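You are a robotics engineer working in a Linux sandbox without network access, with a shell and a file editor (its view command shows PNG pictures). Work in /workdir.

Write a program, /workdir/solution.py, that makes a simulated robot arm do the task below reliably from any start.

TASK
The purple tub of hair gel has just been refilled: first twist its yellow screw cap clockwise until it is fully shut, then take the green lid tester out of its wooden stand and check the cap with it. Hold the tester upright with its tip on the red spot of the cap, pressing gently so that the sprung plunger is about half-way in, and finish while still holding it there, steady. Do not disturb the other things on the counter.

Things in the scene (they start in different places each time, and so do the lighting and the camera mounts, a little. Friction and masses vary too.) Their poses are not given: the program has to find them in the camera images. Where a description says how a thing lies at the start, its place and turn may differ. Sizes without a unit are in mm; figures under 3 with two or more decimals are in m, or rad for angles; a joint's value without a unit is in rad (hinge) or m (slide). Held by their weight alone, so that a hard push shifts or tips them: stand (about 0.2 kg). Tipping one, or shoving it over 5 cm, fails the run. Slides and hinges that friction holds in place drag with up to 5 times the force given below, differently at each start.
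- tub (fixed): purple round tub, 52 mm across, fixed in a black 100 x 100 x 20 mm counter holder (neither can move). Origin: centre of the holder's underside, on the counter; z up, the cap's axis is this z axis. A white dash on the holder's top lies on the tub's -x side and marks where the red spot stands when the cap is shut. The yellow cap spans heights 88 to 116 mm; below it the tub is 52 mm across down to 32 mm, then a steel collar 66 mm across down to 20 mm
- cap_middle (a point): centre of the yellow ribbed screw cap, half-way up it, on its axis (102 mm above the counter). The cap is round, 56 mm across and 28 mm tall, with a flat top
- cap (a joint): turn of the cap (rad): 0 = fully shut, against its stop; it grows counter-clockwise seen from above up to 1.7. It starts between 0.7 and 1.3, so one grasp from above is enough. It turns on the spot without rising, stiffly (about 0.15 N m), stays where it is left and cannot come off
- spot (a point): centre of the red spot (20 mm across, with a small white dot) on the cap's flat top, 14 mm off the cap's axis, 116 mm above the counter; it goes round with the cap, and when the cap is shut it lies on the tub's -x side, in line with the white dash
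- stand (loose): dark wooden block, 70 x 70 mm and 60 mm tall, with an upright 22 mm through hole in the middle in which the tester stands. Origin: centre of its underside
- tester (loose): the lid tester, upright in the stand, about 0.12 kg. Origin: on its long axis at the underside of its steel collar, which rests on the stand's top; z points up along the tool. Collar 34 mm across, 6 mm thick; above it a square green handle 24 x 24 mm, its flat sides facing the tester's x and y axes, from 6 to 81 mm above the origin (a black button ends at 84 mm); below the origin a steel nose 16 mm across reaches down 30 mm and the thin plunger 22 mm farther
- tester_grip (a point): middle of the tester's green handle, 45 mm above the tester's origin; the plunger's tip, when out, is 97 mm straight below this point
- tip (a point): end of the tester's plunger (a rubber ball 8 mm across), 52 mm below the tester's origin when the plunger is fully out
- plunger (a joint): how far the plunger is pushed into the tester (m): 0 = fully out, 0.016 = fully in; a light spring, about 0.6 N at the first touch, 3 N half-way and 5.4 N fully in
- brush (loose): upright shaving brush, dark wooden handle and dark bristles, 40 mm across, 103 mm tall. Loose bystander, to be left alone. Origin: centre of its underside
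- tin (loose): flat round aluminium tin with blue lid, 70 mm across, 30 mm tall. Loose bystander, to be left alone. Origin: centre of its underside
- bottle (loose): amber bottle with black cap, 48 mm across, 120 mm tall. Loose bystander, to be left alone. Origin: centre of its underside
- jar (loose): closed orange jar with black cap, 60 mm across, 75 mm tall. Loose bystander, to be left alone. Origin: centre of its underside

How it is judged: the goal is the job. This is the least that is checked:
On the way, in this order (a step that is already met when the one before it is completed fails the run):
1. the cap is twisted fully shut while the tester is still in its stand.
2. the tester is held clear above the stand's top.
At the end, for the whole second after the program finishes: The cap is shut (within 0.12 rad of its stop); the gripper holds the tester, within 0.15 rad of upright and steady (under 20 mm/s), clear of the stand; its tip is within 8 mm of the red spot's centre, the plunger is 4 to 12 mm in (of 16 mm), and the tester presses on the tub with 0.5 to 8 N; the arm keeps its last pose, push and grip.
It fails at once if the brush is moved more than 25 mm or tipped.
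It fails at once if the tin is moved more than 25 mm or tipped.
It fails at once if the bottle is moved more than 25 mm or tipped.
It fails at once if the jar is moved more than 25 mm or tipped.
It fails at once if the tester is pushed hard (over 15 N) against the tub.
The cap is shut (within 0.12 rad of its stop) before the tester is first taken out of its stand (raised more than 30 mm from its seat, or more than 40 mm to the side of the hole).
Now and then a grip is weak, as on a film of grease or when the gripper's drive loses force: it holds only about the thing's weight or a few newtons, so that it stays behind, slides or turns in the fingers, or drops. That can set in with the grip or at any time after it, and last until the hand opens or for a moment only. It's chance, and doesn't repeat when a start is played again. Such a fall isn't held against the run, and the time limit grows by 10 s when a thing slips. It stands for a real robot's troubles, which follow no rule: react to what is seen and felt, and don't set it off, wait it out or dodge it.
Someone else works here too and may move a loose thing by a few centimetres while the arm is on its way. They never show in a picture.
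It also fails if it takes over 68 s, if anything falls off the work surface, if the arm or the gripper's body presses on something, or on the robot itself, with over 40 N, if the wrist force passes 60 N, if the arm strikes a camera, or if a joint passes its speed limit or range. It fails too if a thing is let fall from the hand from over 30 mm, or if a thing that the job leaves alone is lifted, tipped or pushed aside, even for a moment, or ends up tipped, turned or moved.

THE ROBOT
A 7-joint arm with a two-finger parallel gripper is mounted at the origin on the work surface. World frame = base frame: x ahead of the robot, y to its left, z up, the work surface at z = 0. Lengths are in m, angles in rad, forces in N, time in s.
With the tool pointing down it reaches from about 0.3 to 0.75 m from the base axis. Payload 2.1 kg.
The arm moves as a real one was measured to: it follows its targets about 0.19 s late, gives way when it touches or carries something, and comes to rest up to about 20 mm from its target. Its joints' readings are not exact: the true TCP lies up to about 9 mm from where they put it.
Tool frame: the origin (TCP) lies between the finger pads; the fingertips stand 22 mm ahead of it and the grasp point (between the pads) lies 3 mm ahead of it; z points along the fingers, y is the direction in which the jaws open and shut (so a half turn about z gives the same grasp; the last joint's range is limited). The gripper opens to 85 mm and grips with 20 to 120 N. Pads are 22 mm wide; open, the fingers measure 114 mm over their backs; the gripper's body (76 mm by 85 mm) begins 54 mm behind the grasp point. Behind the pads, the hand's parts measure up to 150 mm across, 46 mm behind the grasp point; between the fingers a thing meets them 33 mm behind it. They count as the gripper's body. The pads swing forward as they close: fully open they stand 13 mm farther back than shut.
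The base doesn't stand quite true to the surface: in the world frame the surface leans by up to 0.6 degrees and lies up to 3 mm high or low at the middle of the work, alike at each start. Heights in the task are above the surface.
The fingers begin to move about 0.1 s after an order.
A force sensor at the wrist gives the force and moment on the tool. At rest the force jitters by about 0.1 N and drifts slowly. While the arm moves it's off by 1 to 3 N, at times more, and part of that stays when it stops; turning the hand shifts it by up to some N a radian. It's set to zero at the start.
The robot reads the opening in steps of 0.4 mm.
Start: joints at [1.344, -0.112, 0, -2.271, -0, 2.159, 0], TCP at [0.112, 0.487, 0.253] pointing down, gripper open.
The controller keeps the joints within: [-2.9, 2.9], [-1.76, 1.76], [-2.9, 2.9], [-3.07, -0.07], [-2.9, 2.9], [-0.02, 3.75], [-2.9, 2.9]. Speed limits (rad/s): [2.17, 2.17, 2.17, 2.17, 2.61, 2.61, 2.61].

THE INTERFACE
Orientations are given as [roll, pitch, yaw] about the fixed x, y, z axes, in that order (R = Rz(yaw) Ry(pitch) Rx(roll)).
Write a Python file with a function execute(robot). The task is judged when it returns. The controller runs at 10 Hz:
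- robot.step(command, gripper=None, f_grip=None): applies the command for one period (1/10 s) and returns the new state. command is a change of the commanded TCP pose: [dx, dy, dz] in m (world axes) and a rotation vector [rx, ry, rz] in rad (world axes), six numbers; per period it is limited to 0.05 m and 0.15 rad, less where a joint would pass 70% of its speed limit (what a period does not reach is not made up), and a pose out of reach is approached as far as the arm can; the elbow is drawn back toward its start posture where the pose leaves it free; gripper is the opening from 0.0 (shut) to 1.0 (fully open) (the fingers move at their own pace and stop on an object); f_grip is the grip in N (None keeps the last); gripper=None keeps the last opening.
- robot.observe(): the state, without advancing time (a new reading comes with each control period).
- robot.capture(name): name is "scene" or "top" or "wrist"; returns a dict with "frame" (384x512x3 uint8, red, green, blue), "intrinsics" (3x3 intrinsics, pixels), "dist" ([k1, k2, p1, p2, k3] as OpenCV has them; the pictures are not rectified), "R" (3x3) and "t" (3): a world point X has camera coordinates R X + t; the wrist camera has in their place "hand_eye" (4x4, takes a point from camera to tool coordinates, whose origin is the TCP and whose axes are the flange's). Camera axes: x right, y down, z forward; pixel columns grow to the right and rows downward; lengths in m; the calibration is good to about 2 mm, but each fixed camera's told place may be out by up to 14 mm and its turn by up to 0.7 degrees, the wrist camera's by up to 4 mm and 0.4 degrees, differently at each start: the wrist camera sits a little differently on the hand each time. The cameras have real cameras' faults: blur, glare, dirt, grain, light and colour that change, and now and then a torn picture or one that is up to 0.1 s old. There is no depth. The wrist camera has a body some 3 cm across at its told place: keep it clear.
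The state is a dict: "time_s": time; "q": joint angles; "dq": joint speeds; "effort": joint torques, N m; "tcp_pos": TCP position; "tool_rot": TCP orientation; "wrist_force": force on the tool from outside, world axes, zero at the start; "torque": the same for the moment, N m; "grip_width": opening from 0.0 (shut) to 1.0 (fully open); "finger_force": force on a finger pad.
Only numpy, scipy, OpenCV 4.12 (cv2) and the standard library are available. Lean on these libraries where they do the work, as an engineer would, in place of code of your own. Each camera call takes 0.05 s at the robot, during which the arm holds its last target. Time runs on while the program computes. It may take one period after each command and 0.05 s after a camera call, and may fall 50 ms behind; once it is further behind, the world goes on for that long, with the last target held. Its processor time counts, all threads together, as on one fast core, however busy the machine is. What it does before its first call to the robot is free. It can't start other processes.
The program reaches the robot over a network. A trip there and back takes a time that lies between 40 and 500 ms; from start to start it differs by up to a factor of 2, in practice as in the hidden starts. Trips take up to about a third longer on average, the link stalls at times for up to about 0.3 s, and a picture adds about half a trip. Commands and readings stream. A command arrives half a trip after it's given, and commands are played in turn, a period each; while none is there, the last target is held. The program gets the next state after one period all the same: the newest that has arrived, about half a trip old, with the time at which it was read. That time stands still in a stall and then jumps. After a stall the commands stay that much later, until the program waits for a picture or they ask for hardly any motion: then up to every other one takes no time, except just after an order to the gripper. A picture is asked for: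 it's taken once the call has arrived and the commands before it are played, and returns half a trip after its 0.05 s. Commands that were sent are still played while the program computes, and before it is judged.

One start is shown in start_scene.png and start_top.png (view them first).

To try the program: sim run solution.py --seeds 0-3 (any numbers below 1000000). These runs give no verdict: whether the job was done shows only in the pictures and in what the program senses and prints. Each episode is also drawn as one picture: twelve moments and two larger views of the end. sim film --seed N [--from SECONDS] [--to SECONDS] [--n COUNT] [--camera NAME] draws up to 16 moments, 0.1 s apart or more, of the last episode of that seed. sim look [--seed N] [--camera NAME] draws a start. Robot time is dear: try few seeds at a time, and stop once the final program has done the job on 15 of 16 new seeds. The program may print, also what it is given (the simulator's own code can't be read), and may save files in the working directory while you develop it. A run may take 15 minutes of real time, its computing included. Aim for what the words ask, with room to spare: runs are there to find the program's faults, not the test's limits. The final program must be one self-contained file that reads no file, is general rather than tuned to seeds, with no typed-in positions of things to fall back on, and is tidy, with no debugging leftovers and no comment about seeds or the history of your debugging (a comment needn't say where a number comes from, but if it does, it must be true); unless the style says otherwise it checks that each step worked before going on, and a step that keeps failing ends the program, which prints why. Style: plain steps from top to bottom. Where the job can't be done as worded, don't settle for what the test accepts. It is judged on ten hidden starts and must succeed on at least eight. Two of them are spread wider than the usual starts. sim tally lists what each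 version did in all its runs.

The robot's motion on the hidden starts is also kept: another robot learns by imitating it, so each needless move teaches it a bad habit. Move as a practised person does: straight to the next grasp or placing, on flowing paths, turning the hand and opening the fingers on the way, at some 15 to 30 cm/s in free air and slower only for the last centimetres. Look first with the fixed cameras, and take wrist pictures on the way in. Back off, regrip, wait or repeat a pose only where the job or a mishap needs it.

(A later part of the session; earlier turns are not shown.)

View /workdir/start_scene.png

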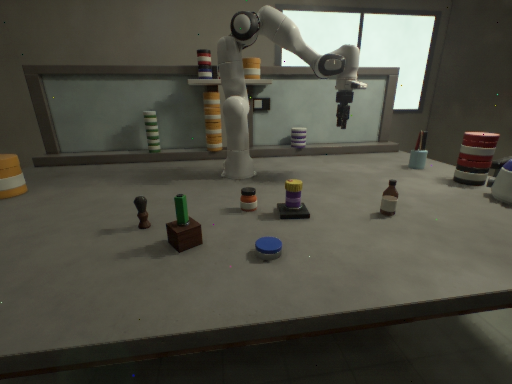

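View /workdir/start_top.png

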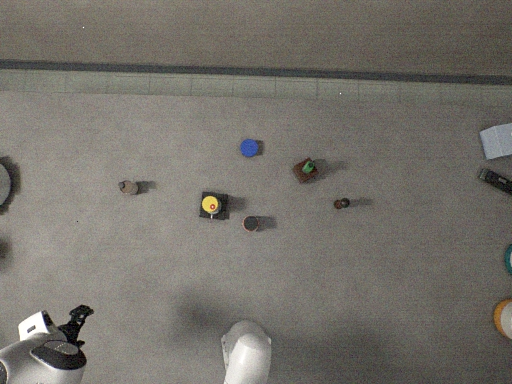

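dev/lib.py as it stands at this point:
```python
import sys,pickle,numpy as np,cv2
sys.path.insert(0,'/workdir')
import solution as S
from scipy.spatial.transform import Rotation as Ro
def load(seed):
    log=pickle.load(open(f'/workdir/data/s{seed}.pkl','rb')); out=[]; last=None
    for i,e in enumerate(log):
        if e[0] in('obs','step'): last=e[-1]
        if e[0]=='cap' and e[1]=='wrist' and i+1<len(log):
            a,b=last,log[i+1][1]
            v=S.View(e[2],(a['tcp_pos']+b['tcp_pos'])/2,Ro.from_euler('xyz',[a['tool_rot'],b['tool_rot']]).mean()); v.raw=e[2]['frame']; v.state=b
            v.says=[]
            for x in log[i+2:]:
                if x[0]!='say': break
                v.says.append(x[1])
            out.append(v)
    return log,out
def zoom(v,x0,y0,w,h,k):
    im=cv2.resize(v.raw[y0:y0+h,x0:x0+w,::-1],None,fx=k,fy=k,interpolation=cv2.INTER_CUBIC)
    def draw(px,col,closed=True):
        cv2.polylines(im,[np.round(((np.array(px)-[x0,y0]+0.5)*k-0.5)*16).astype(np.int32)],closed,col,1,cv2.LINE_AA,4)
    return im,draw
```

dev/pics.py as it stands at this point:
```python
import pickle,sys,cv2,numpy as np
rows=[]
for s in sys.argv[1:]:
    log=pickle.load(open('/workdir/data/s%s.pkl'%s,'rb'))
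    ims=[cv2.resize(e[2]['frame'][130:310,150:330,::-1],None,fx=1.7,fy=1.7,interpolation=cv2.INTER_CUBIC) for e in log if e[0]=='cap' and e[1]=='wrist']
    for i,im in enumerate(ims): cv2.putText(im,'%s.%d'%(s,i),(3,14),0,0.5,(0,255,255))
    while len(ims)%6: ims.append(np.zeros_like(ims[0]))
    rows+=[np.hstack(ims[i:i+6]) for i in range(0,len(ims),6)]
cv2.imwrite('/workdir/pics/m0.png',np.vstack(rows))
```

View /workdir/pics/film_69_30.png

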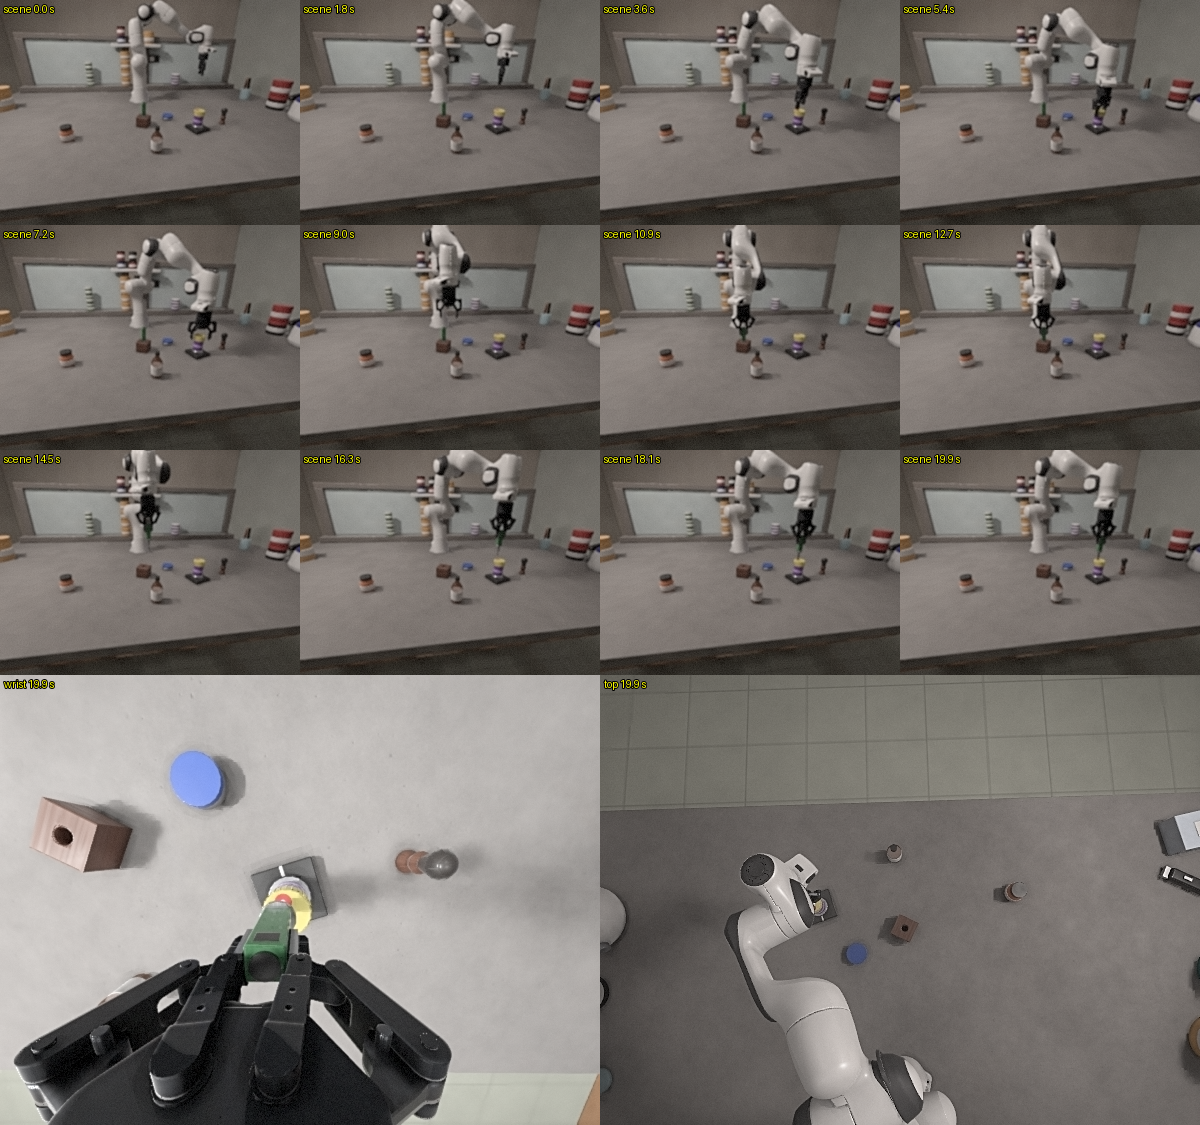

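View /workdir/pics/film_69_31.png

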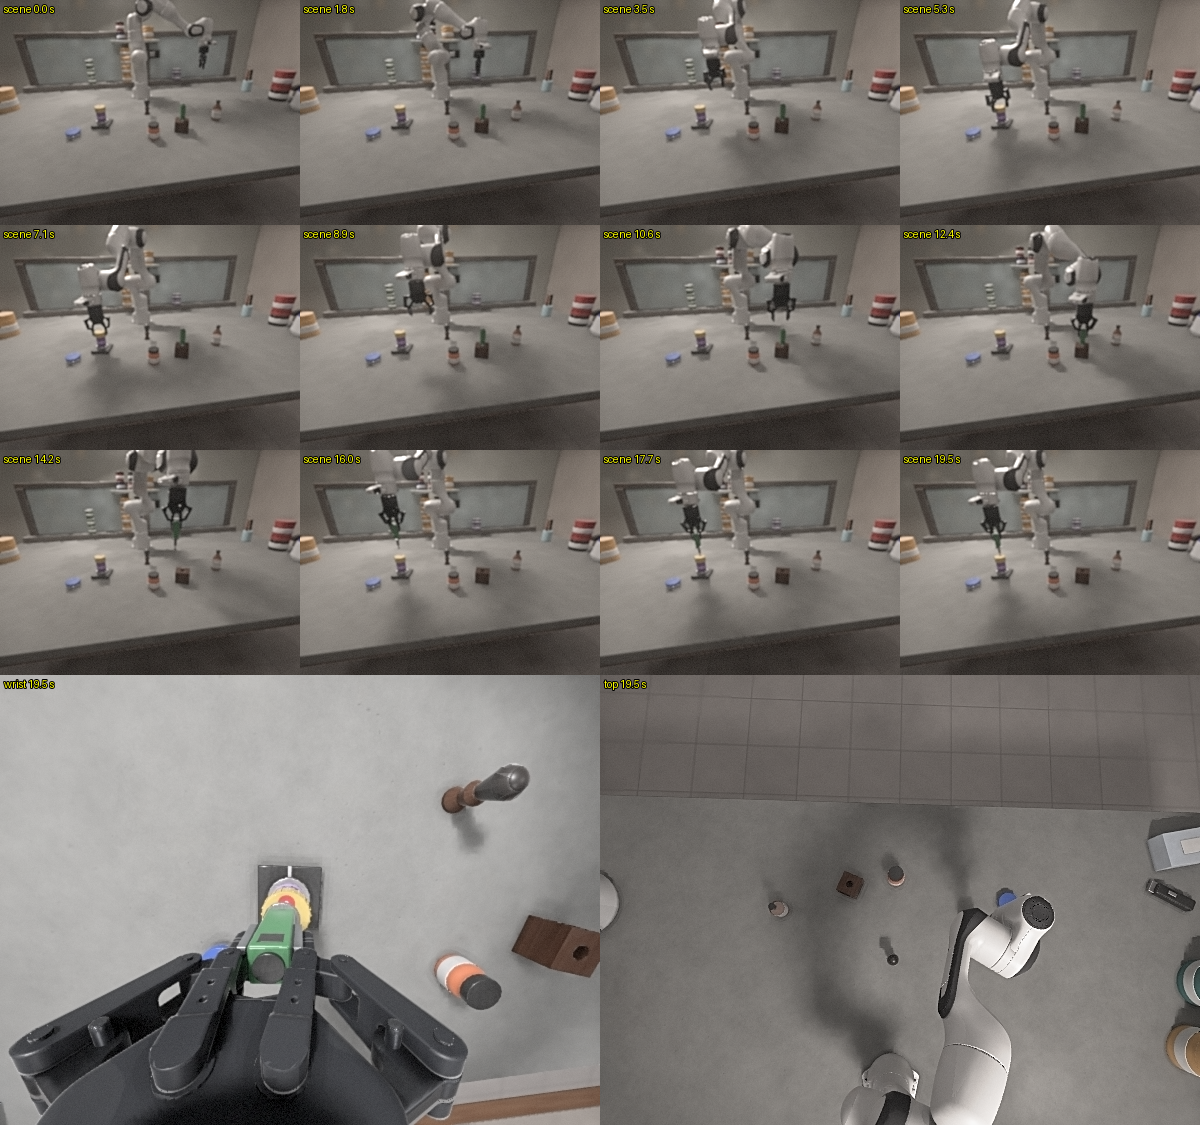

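```bash
cd /workdir && sim run solution.py --seeds 34-39
```

```text
seed 34: ran (18.91 s, 0.32 s of it while the program computed)
  peaks (forces smoothed over 0.04 s; joint_speed as a share of its limit): {'wrist_N': 16.37, 'joint_speed': 0.5}
  printed:
    Plunger 8.6 mm in, tip 0.7 mm off, tilt 0.02 rad.
    Done: the cap is shut and the tester is held on the spot.
seed 35: ran (20.4 s, 0.26 s of it while the program computed)
  peaks (forces smoothed over 0.04 s; joint_speed as a share of its limit): {'wrist_N': 14.49, 'joint_speed': 0.42}
  printed:
    Plunger 7.6 mm in, tip 1.2 mm off, tilt 0.02 rad.
    Done: the cap is shut and the tester is held on the spot.
seed 36: ran (19.98 s, 0.13 s of it while the program computed)
  peaks (forces smoothed over 0.04 s; joint_speed as a share of its limit): {'wrist_N': 11.57, 'joint_speed': 0.4}
  printed:
    Plunger 6.9 mm in, tip 4.2 mm off, tilt 0.03 rad.
    Done: the cap is shut and the tester is held on the spot.
seed 37: ran (20.16 s, 0.17 s of it while the program computed)
  peaks (forces smoothed over 0.04 s; joint_speed as a share of its limit): {'wrist_N': 12.12, 'joint_speed': 0.41}
  printed:
    Plunger 8.1 mm in, tip 2.0 mm off, tilt 0.02 rad.
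    Done: the cap is shut and the tester is held on the spot.
seed 38: ran (21.41 s)
  peaks (forces smoothed over 0.04 s; joint_speed as a share of its limit): {'wrist_N': 9.92, 'joint_speed': 0.39}
  printed:
    The grip on the tester is not sound: gripping anew.
    Plunger 8.6 mm in, tip 1.7 mm off, tilt 0.02 rad.
    Done: the cap is shut and the tester is held on the spot.
seed 39: ran (18.97 s)
  peaks (forces smoothed over 0.04 s; joint_speed as a share of its limit): {'wrist_N': 9.15, 'joint_speed': 0.49}
  printed:
    Plunger 7.0 mm in, tip 1.4 mm off, tilt 0.03 rad.
    Done: the cap is shut and the tester is held on the spot.
seed 34 drawn, picture: /workdir/pics/film_75_34.png
seed 35 drawn, picture: /workdir/pics/film_75_35.png
seed 36 drawn, picture: /workdir/pics/film_75_36.png
seed 37 drawn, picture: /workdir/pics/film_75_37.png
seed 38 drawn, picture: /workdir/pics/film_75_38.png
seed 39 drawn, picture: /workdir/pics/film_75_39.png
6 run
```

```bash
cd /workdir && cat > dev/ends.py <<'E'
import sys,glob,cv2,numpy as np
ims=[]
for s in sys.argv[1:]:
    f=max(glob.glob(f'/workdir/pics/film_*_{s}.png'),key=lambda f:int(f.split('_')[1])); im=cv2.imread(f)
    a=cv2.resize(im[675+150:675+310,205:365],(450,450),interpolation=cv2.INTER_CUBIC); cv2.putText(a,s,(5,25),0,.8,(0,255,255),2)
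    b=np.vstack([cv2.resize(im[40:190,20:280],(390,225)),cv2.resize(im[490:640,920:1180],(390,225))])
    ims.append(np.hstack([a,b]))
if len(ims)%2: ims.append(0*ims[0])
cv2.imwrite('/workdir/pics/m0.png',np.vstack([np.hstack(ims[i:i+2]) for i in range(0,len(ims),2)]))
E
python3 dev/ends.py 32 33 34 35 36 37 38 39
```

View /workdir/pics/m0.png

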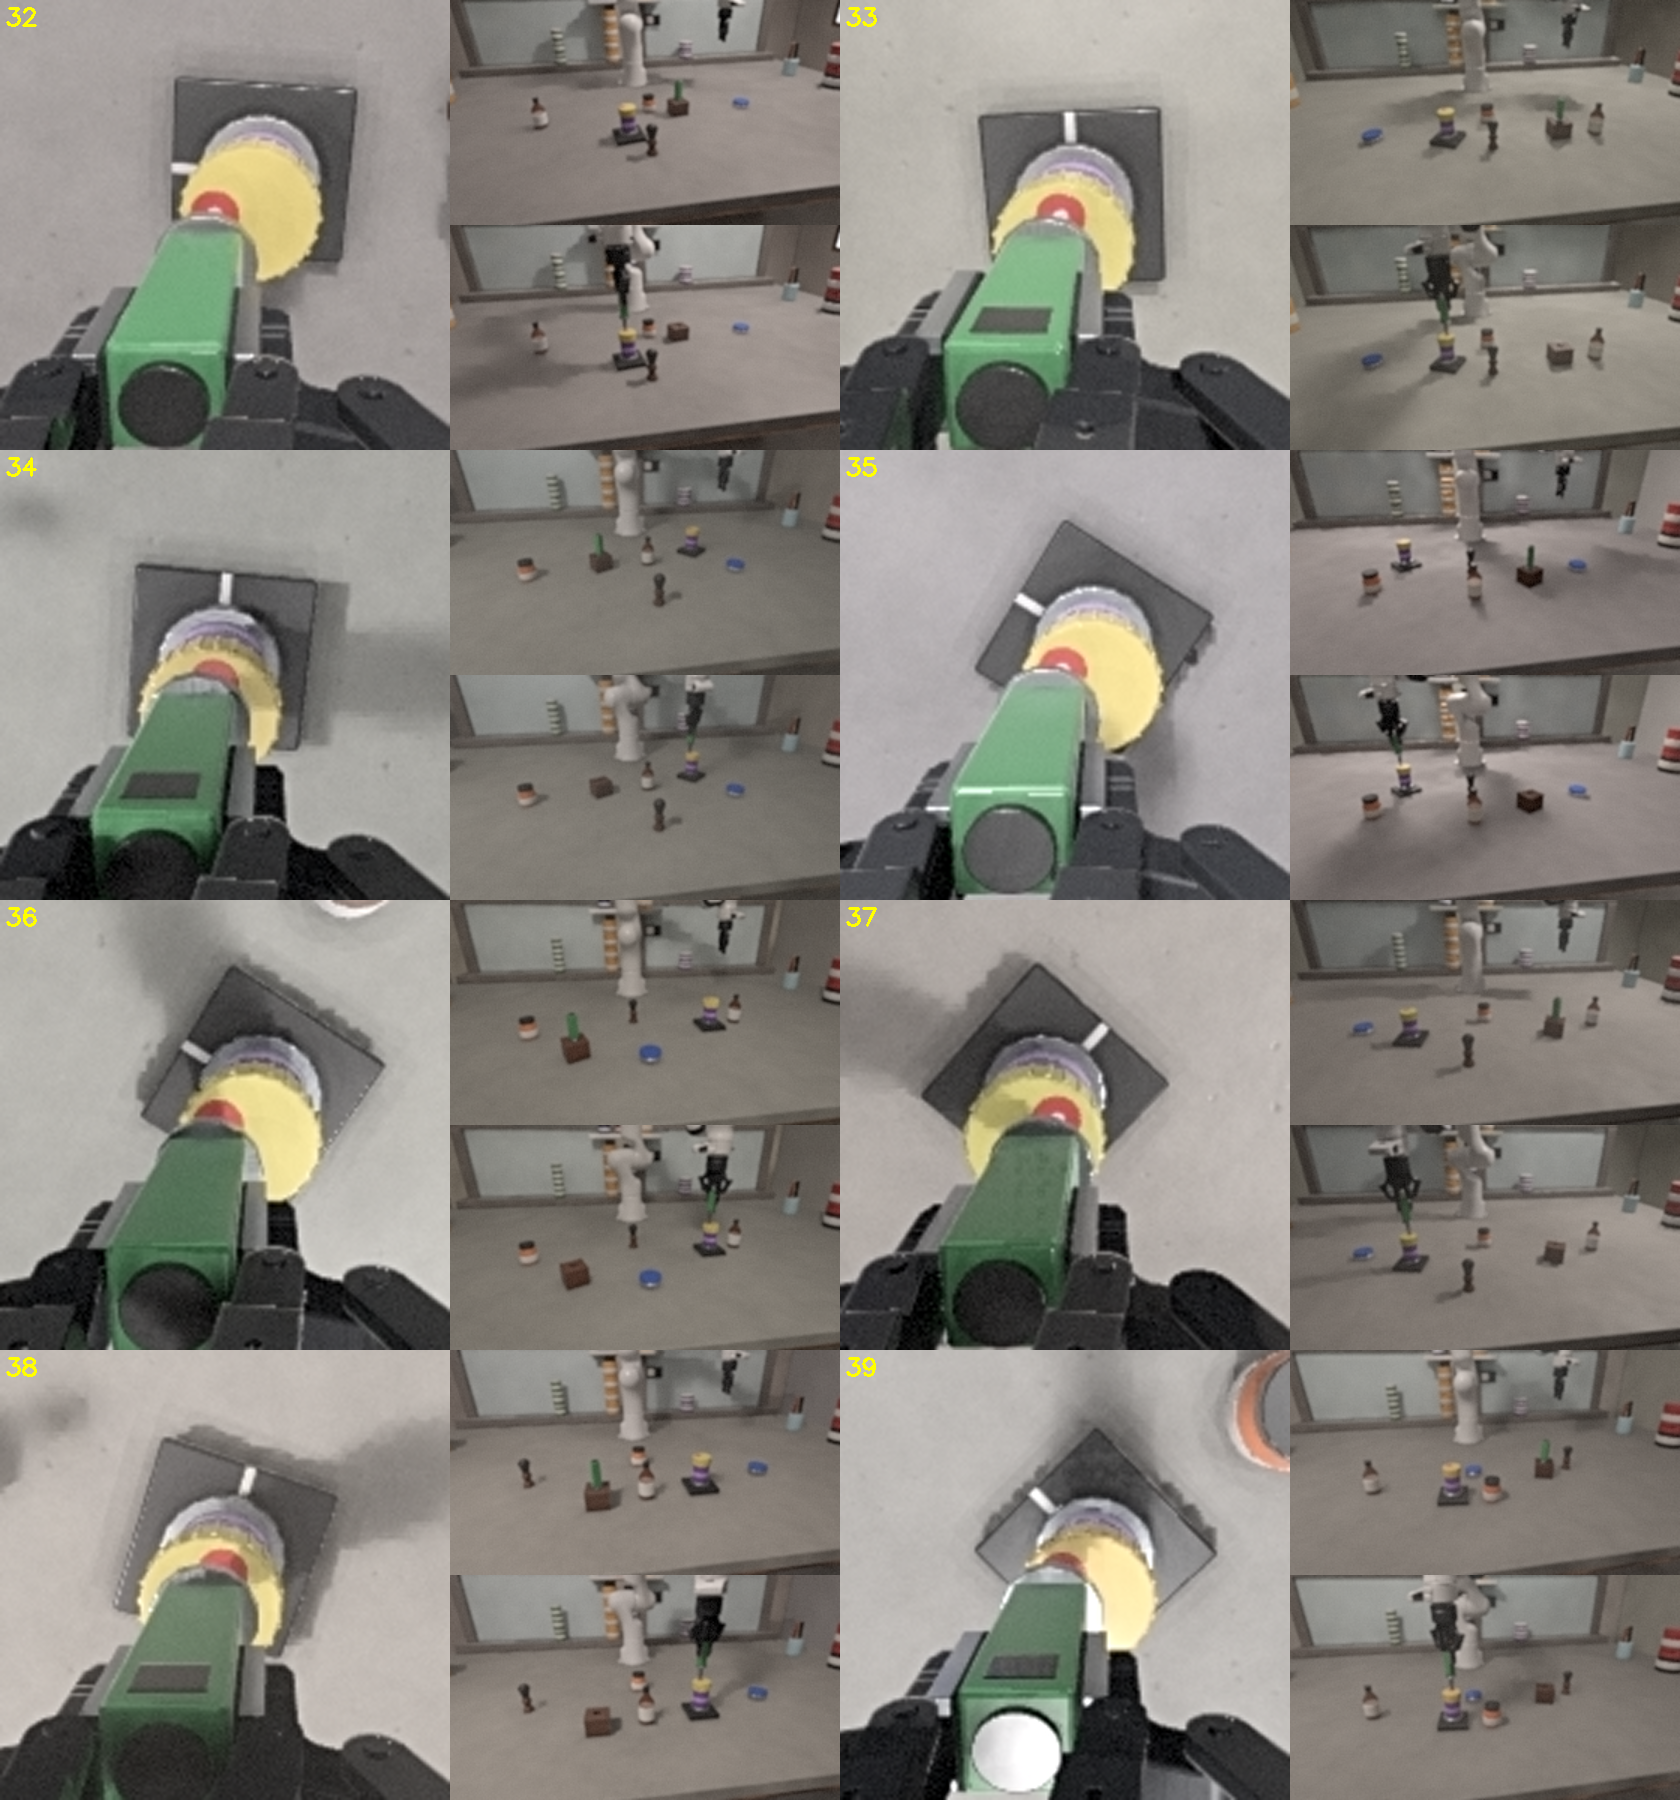

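```bash
cd /workdir && sim film --seed 30 --from 10.3 --to 13.3 --n 16 --camera wrist; sim film --seed 38 --from 11 --to 15.5 --n 16 --camera wrist
```

```text
picture: /workdir/pics/part_0_30.png
picture: /workdir/pics/part_1_38.png
```

View /workdir/pics/part_0_30.png

View /workdir/pics/part_1_38.png

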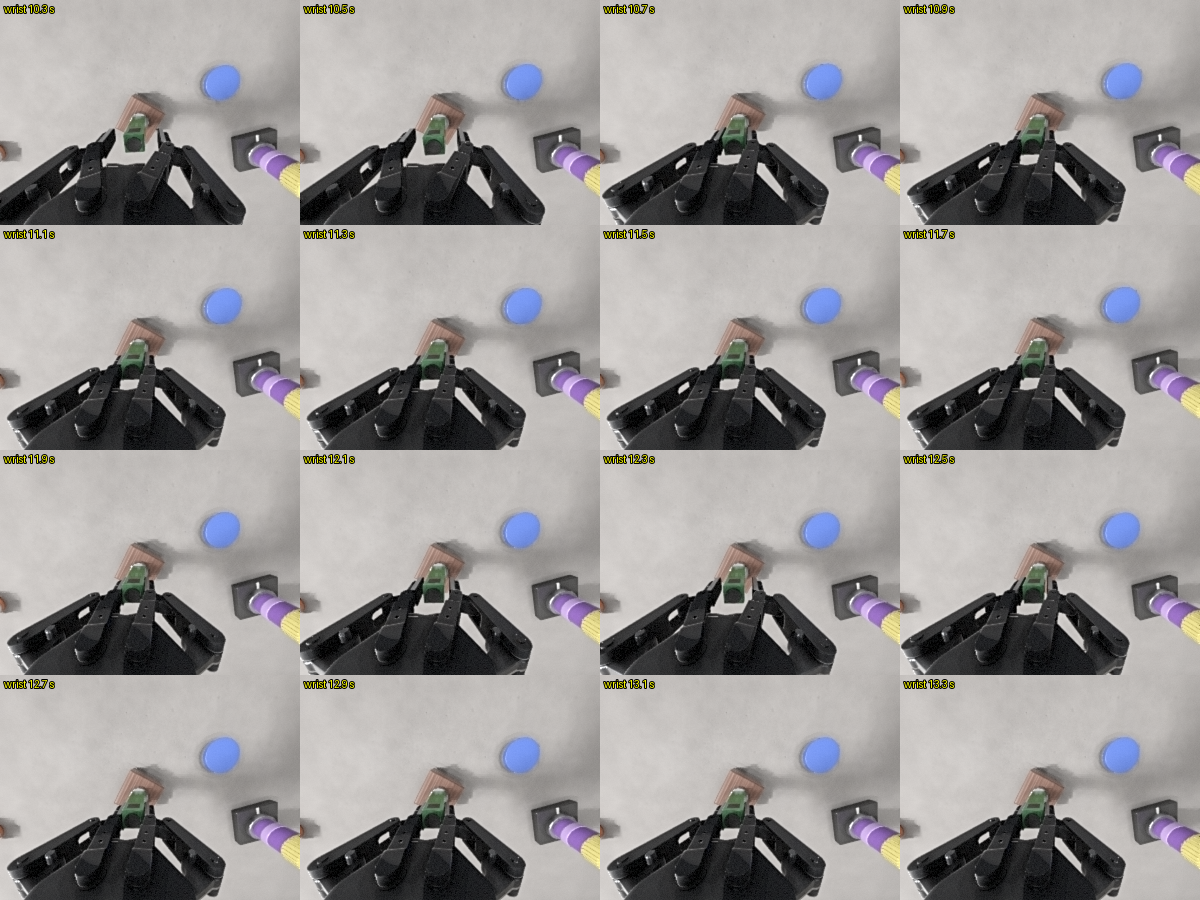

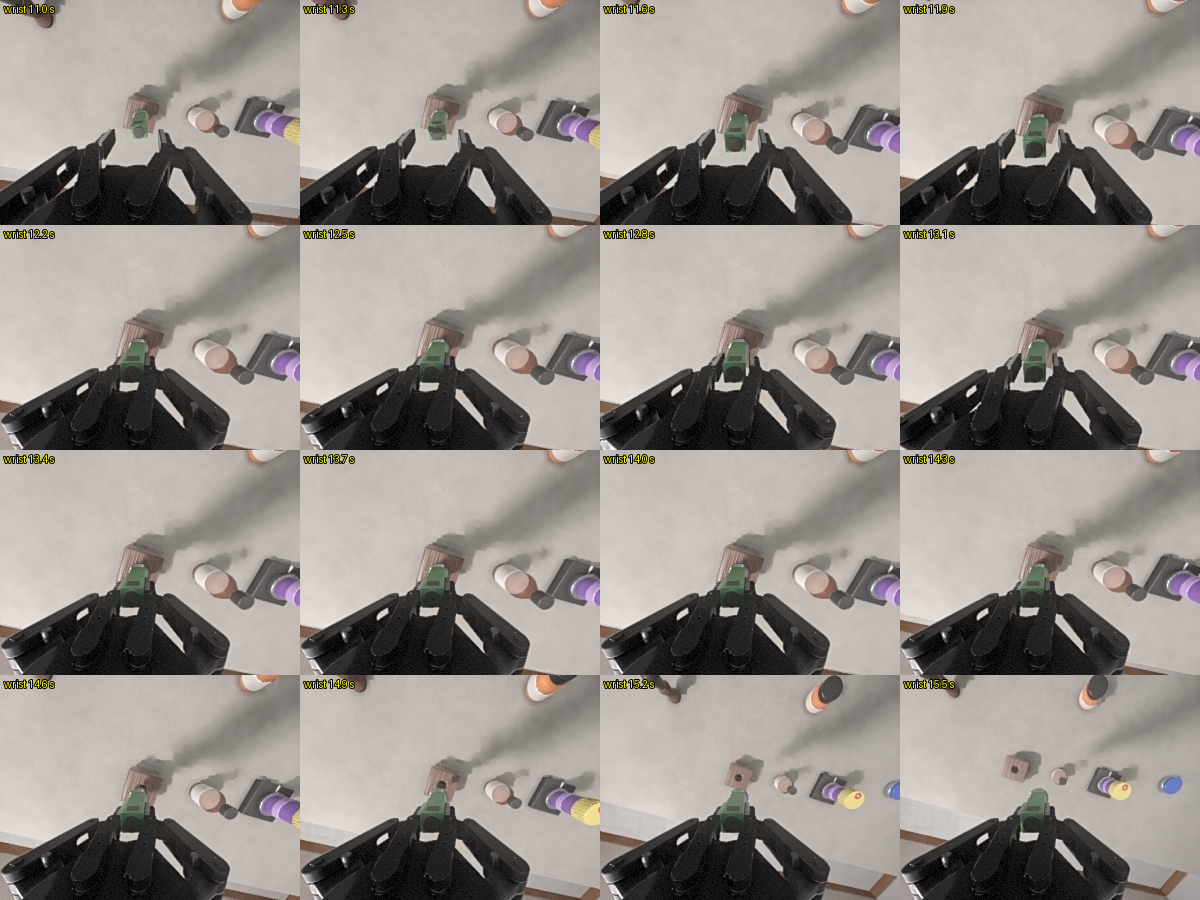

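```bash
cd /workdir/dev && cat > an7.py <<'E'
from lib import *
for seed in range(2,30):
    log=pickle.load(open(f'/workdir/data/s{seed}.pkl','rb'))
    i=next(i for i,e in enumerate(log) if e[0]=='step' and e[2]==0 and e[3]==60)
    o=[]
    for e in log[i:i+16]:
        if e[0] in('step','obs'): s=e[-1]; o.append('%s%.1f/%.0f'%('*' if e[0]=='obs' else '',85*s['grip_width'],s['finger_force']))
    print(seed,' '.join(o))
E
python3 an7.py
```

```text
2 60.0/0 57.4/0 44.4/0 29.3/0 23.1/58 23.1/58 *23.1/59 23.1/59 23.1/59 23.1/58 23.1/58 23.1/58
3 60.0/0 60.0/0 48.1/0 31.8/0 23.1/59 23.1/60 *23.1/60 23.1/60 23.1/60 23.1/60 23.1/60 23.1/59
4 60.0/0 60.0/0 48.1/0 33.2/0 23.8/57 23.8/58 *23.8/58 23.8/58 23.8/58 23.8/58 23.8/58 23.8/58
5 60.0/0 57.4/0 41.9/0 26.7/0 23.5/59 23.5/60 *23.5/60 23.5/60 23.5/60 23.5/60 23.5/60 23.5/60
6 60.0/0 57.4/0 43.0/0 28.2/1 23.5/42 23.1/58 *23.1/59 23.1/59 23.1/59 23.1/59 23.1/58 23.1/58
7 60.0/0 60.0/0 48.1/0 33.2/0 23.1/58 23.1/59 *23.1/59 23.1/59 23.1/59 23.1/59 23.1/59 23.1/59
8 60.0/0 60.0/0 60.0/0 29.3/0 23.1/59 23.1/59 *23.1/59 23.1/59 23.1/59 23.1/59 23.1/59 23.1/59
9 60.0/0 59.6/0 45.5/0 31.8/0 23.1/62 23.1/62 *23.1/62 23.1/62 23.1/62 23.1/62 23.1/62 23.1/62
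10 60.0/0 56.4/0 43.0/0 36.9/0 23.1/61 23.1/61 *23.1/61 23.1/61 23.1/61 23.1/61 23.1/61 23.1/61
11 60.0/0 60.0/0 51.7/0 34.3/0 23.8/57 23.8/58 *23.8/9 23.8/8 23.8/8 23.8/8 23.8/8 23.8/8
12 60.0/0 58.5/0 43.0/0 26.7/0 23.8/61 23.8/61 *23.8/61 23.8/61 23.8/61 23.8/61 23.8/61 23.8/61
13 60.0/0 58.5/0 44.4/0 29.3/0 23.1/61 23.1/62 *23.1/62 23.8/18 23.8/8 23.8/8 23.8/8 23.1/63
14 60.0/0 58.5/0 45.5/0 29.3/0 23.1/60 23.1/60 *23.1/61 23.1/61 23.1/61 23.1/60 23.1/60 23.1/60
15 60.0/0 58.5/0 44.4/0 29.3/0 23.1/59 23.1/59 *23.1/59 23.1/59 23.1/59 23.1/59 23.1/59 23.1/59
16 60.0/0 60.0/0 47.0/0 30.7/0 24.2/57 24.2/57 *24.2/57 24.2/57 24.2/57 24.2/57 24.2/57 24.2/57
17 60.0/0 59.6/0 48.1/0 31.8/0 23.1/59 23.1/59 *23.1/59 23.1/59 23.1/59 23.1/59 23.1/59 23.1/59
18 60.0/0 58.5/0 44.4/0 26.7/0 23.1/60 23.1/60 *23.1/60 23.1/60 23.1/60 23.1/60 23.1/60 23.1/60
19 60.0/0 55.3/0 39.4/0 24.6/0 23.1/59 *23.1/59 23.1/59 23.1/59 23.1/59 23.1/59 23.1/59 *23.1/59
20 60.0/0 55.3/0 40.8/0 25.7/0 23.1/59 23.1/59 *23.1/59 23.1/60 23.1/60 23.1/60 23.1/60 23.1/60 *23.1/60
21 60.0/0 60.0/0 45.5/0 29.3/0 23.1/59 23.1/60 *23.1/60 23.1/60 23.1/60 23.1/60 23.1/59 23.1/59 *23.1/59
22 60.0/0 57.4/0 43.0/0 28.2/0 23.1/59 23.1/59 *23.8/10 23.8/8 26.0/0 41.9/0 45.2/0
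23 60.0/0 56.4/0 40.8/0 26.7/0 23.5/58 23.1/68 *23.5/37 23.5/36 23.5/36 23.5/36 23.5/36 23.5/36
24 60.0/0 57.4/0 43.0/0 29.3/0 23.1/62 23.1/63 *23.1/63 23.1/63 24.6/1 26.0/0 26.0/0 26.0/0 *26.0/0
25 60.0/0 58.5/0 45.5/0 30.7/1 23.1/58 23.1/58 *23.1/58 23.1/58 24.6/3 26.0/0 26.0/0 26.0/0 *26.0/0
26 60.0/0 59.6/0 45.5/0 31.8/0 23.1/60 23.1/60 *23.1/60 23.1/60 23.1/60 23.1/60 23.1/60 23.1/60 *23.1/60
27 60.0/0 56.4/0 41.9/0 28.2/0 23.1/61 23.1/61 *23.1/61 23.1/61 23.1/61 23.1/61 23.1/61 23.1/61 *23.1/61
28 60.0/0 60.0/0 47.0/0 35.8/0 23.1/59 23.1/59 *23.1/59 23.1/59 23.1/59 23.1/59 23.1/59 23.1/59 *23.1/59
29 60.0/0 55.3/0 40.8/0 25.7/0 23.8/58 *23.8/58 23.8/58 23.8/58 23.8/58 23.8/58 23.8/58 *23.8/58
```

```bash
cd /workdir && sim run solution.py --seeds 40-45 && python3 dev/ends.py 40 41 42 43 44 45
```

View /workdir/pics/m0.png

```text
seed 40: ran (18.83 s, 0.06 s of it while the program computed)
  peaks (forces smoothed over 0.04 s; joint_speed as a share of its limit): {'wrist_N': 17.27, 'joint_speed': 0.41}
  printed:
    Plunger 7.8 mm in, tip 3.3 mm off, tilt 0.02 rad.
    Done: the cap is shut and the tester is held on the spot.
seed 41: ran (18.04 s, 0.12 s of it while the program computed)
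  peaks (forces smoothed over 0.04 s; joint_speed as a share of its limit): {'wrist_N': 14.19, 'joint_speed': 0.4}
  printed:
    Plunger 7.0 mm in, tip 2.3 mm off, tilt 0.02 rad.
    Done: the cap is shut and the tester is held on the spot.
seed 42: ran (18.27 s, 0.05 s of it while the program computed)
  peaks (forces smoothed over 0.04 s; joint_speed as a share of its limit): {'wrist_N': 15.31, 'joint_speed': 0.4}
  printed:
    Plunger 7.0 mm in, tip 2.5 mm off, tilt 0.02 rad.
    Done: the cap is shut and the tester is held on the spot.
seed 43: ran (19.07 s)
  peaks (forces smoothed over 0.04 s; joint_speed as a share of its limit): {'wrist_N': 10.31, 'joint_speed': 0.41}
  printed:
    Plunger 7.0 mm in, tip 0.3 mm off, tilt 0.02 rad.
    Done: the cap is shut and the tester is held on the spot.
seed 44: ran (19.93 s)
  peaks (forces smoothed over 0.04 s; joint_speed as a share of its limit): {'wrist_N': 15.63, 'joint_speed': 0.41}
  printed:
    Plunger 7.0 mm in, tip 1.6 mm off, tilt 0.02 rad.
    Done: the cap is shut and the tester is held on the spot.
seed 45: ran (22.62 s)
  peaks (forces smoothed over 0.04 s; joint_speed as a share of its limit): {'wrist_N': 10.21, 'joint_speed': 0.48}
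  printed:
    The grip on the tester is not sound: gripping anew.
    Plunger 7.4 mm in, tip 0.2 mm off, tilt 0.03 rad.
    Done: the cap is shut and the tester is held on the spot.
seed 40 drawn, picture: /workdir/pics/film_81_40.png
seed 41 drawn, picture: /workdir/pics/film_81_41.png
seed 42 drawn, picture: /workdir/pics/film_81_42.png
seed 43 drawn, picture: /workdir/pics/film_81_43.png
seed 44 drawn, picture: /workdir/pics/film_81_44.png
seed 45 drawn, picture: /workdir/pics/film_81_45.png
6 run
```

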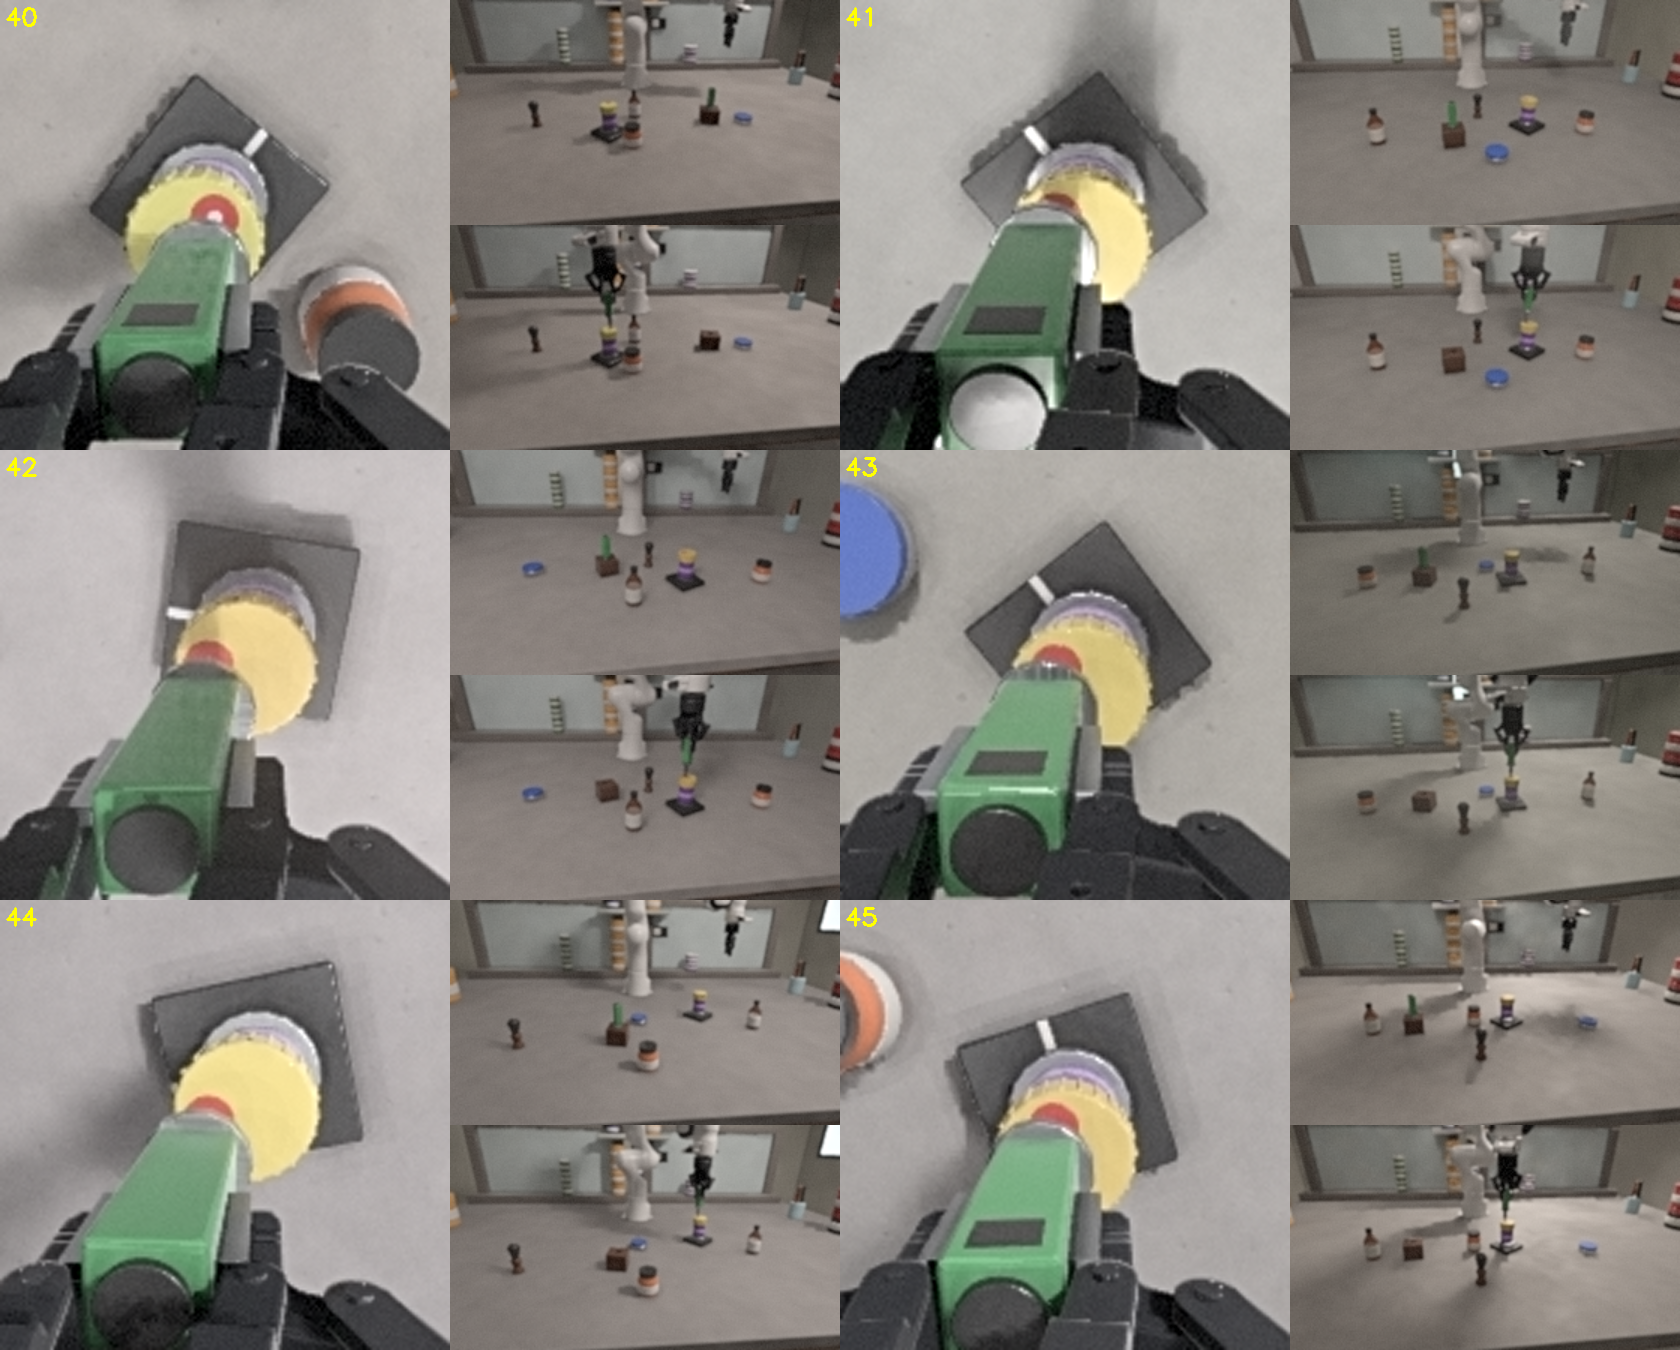

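```bash
cd /workdir && md5sum solution.py && sim tally | tail -40; python3 - <<'E'
import ast,re
s=open('solution.py').read(); t=ast.parse(s)
names=[n.name for n in ast.walk(t) if isinstance(n,(ast.FunctionDef,ast.ClassDef))]+re.findall(r'\b[A-Z][A-Z_]{2,}\b',s)
print('used once:',sorted({n for n in names if len(re.findall(r'\b%s\b'%n,s))==1}))
print(len(s.splitlines()),'lines'); print(re.findall(r'(?i).*(?:seed|open\(|pickle|debug|todo).*',s))
E
```

```text
da280eff9e73a75ebc91aef72888a234  solution.py
versions 1-7: 41 runs
version 8, dev/logged.py: 4 runs, on seeds 18-21; peak wrist force 17 N, highest fall 0 mm, largest shift of a thing to be left alone 0 mm
version 9, dev/logged.py: 2 runs, on seeds 22-23; peak wrist force 15 N, highest fall 0 mm, largest shift of a thing to be left alone 0 mm
version 10, dev/logged.py: 4 runs, on seeds 18-21; peak wrist force 17 N, highest fall 151 mm, largest shift of a thing to be left alone 0 mm
version 11, dev/logged.py: 1 runs, on seeds 23; peak wrist force 11 N, highest fall 0 mm, largest shift of a thing to be left alone 0 mm
version 12, dev/logged.py: 3 runs, on seeds 18-20; peak wrist force 17 N, highest fall 152 mm, largest shift of a thing to be left alone 0 mm
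version 13, dev/logged.py: 2 runs, on seeds 24-25; peak wrist force 16 N, highest fall 0 mm, largest shift of a thing to be left alone 0 mm
version 14, dev/logged.py: 2 runs, on seeds 20-21; peak wrist force 12 N, highest fall 140 mm, largest shift of a thing to be left alone 0 mm
version 15, dev/logged.py: 2 runs, on seeds 26-27; peak wrist force 16 N, highest fall 15 mm, largest shift of a thing to be left alone 0 mm
version 16, dev/logged.py: 1 runs, on seeds 26; peak wrist force 16 N, highest fall 7 mm, largest shift of a thing to be left alone 0 mm
version 17, dev/logged.py: 2 runs, on seeds 28-29; peak wrist force 13 N, highest fall 0 mm, largest shift of a thing to be left alone 0 mm
version 18, dev/logged.py: 1 runs, on seeds 28; peak wrist force 12 N, highest fall 0 mm, largest shift of a thing to be left alone 0 mm
version 19, solution.py as it stands: 16 runs, on seeds 30-45; peak wrist force 17 N, highest fall 0 mm, largest shift of a thing to be left alone 0 mm
used once: ['INTER_LINEAR', 'INTER_NEAREST', 'MORPH_CLOSE', 'TCP', 'TM_CCOEFF_NORMED', 'execute']
883 lines
[]
```

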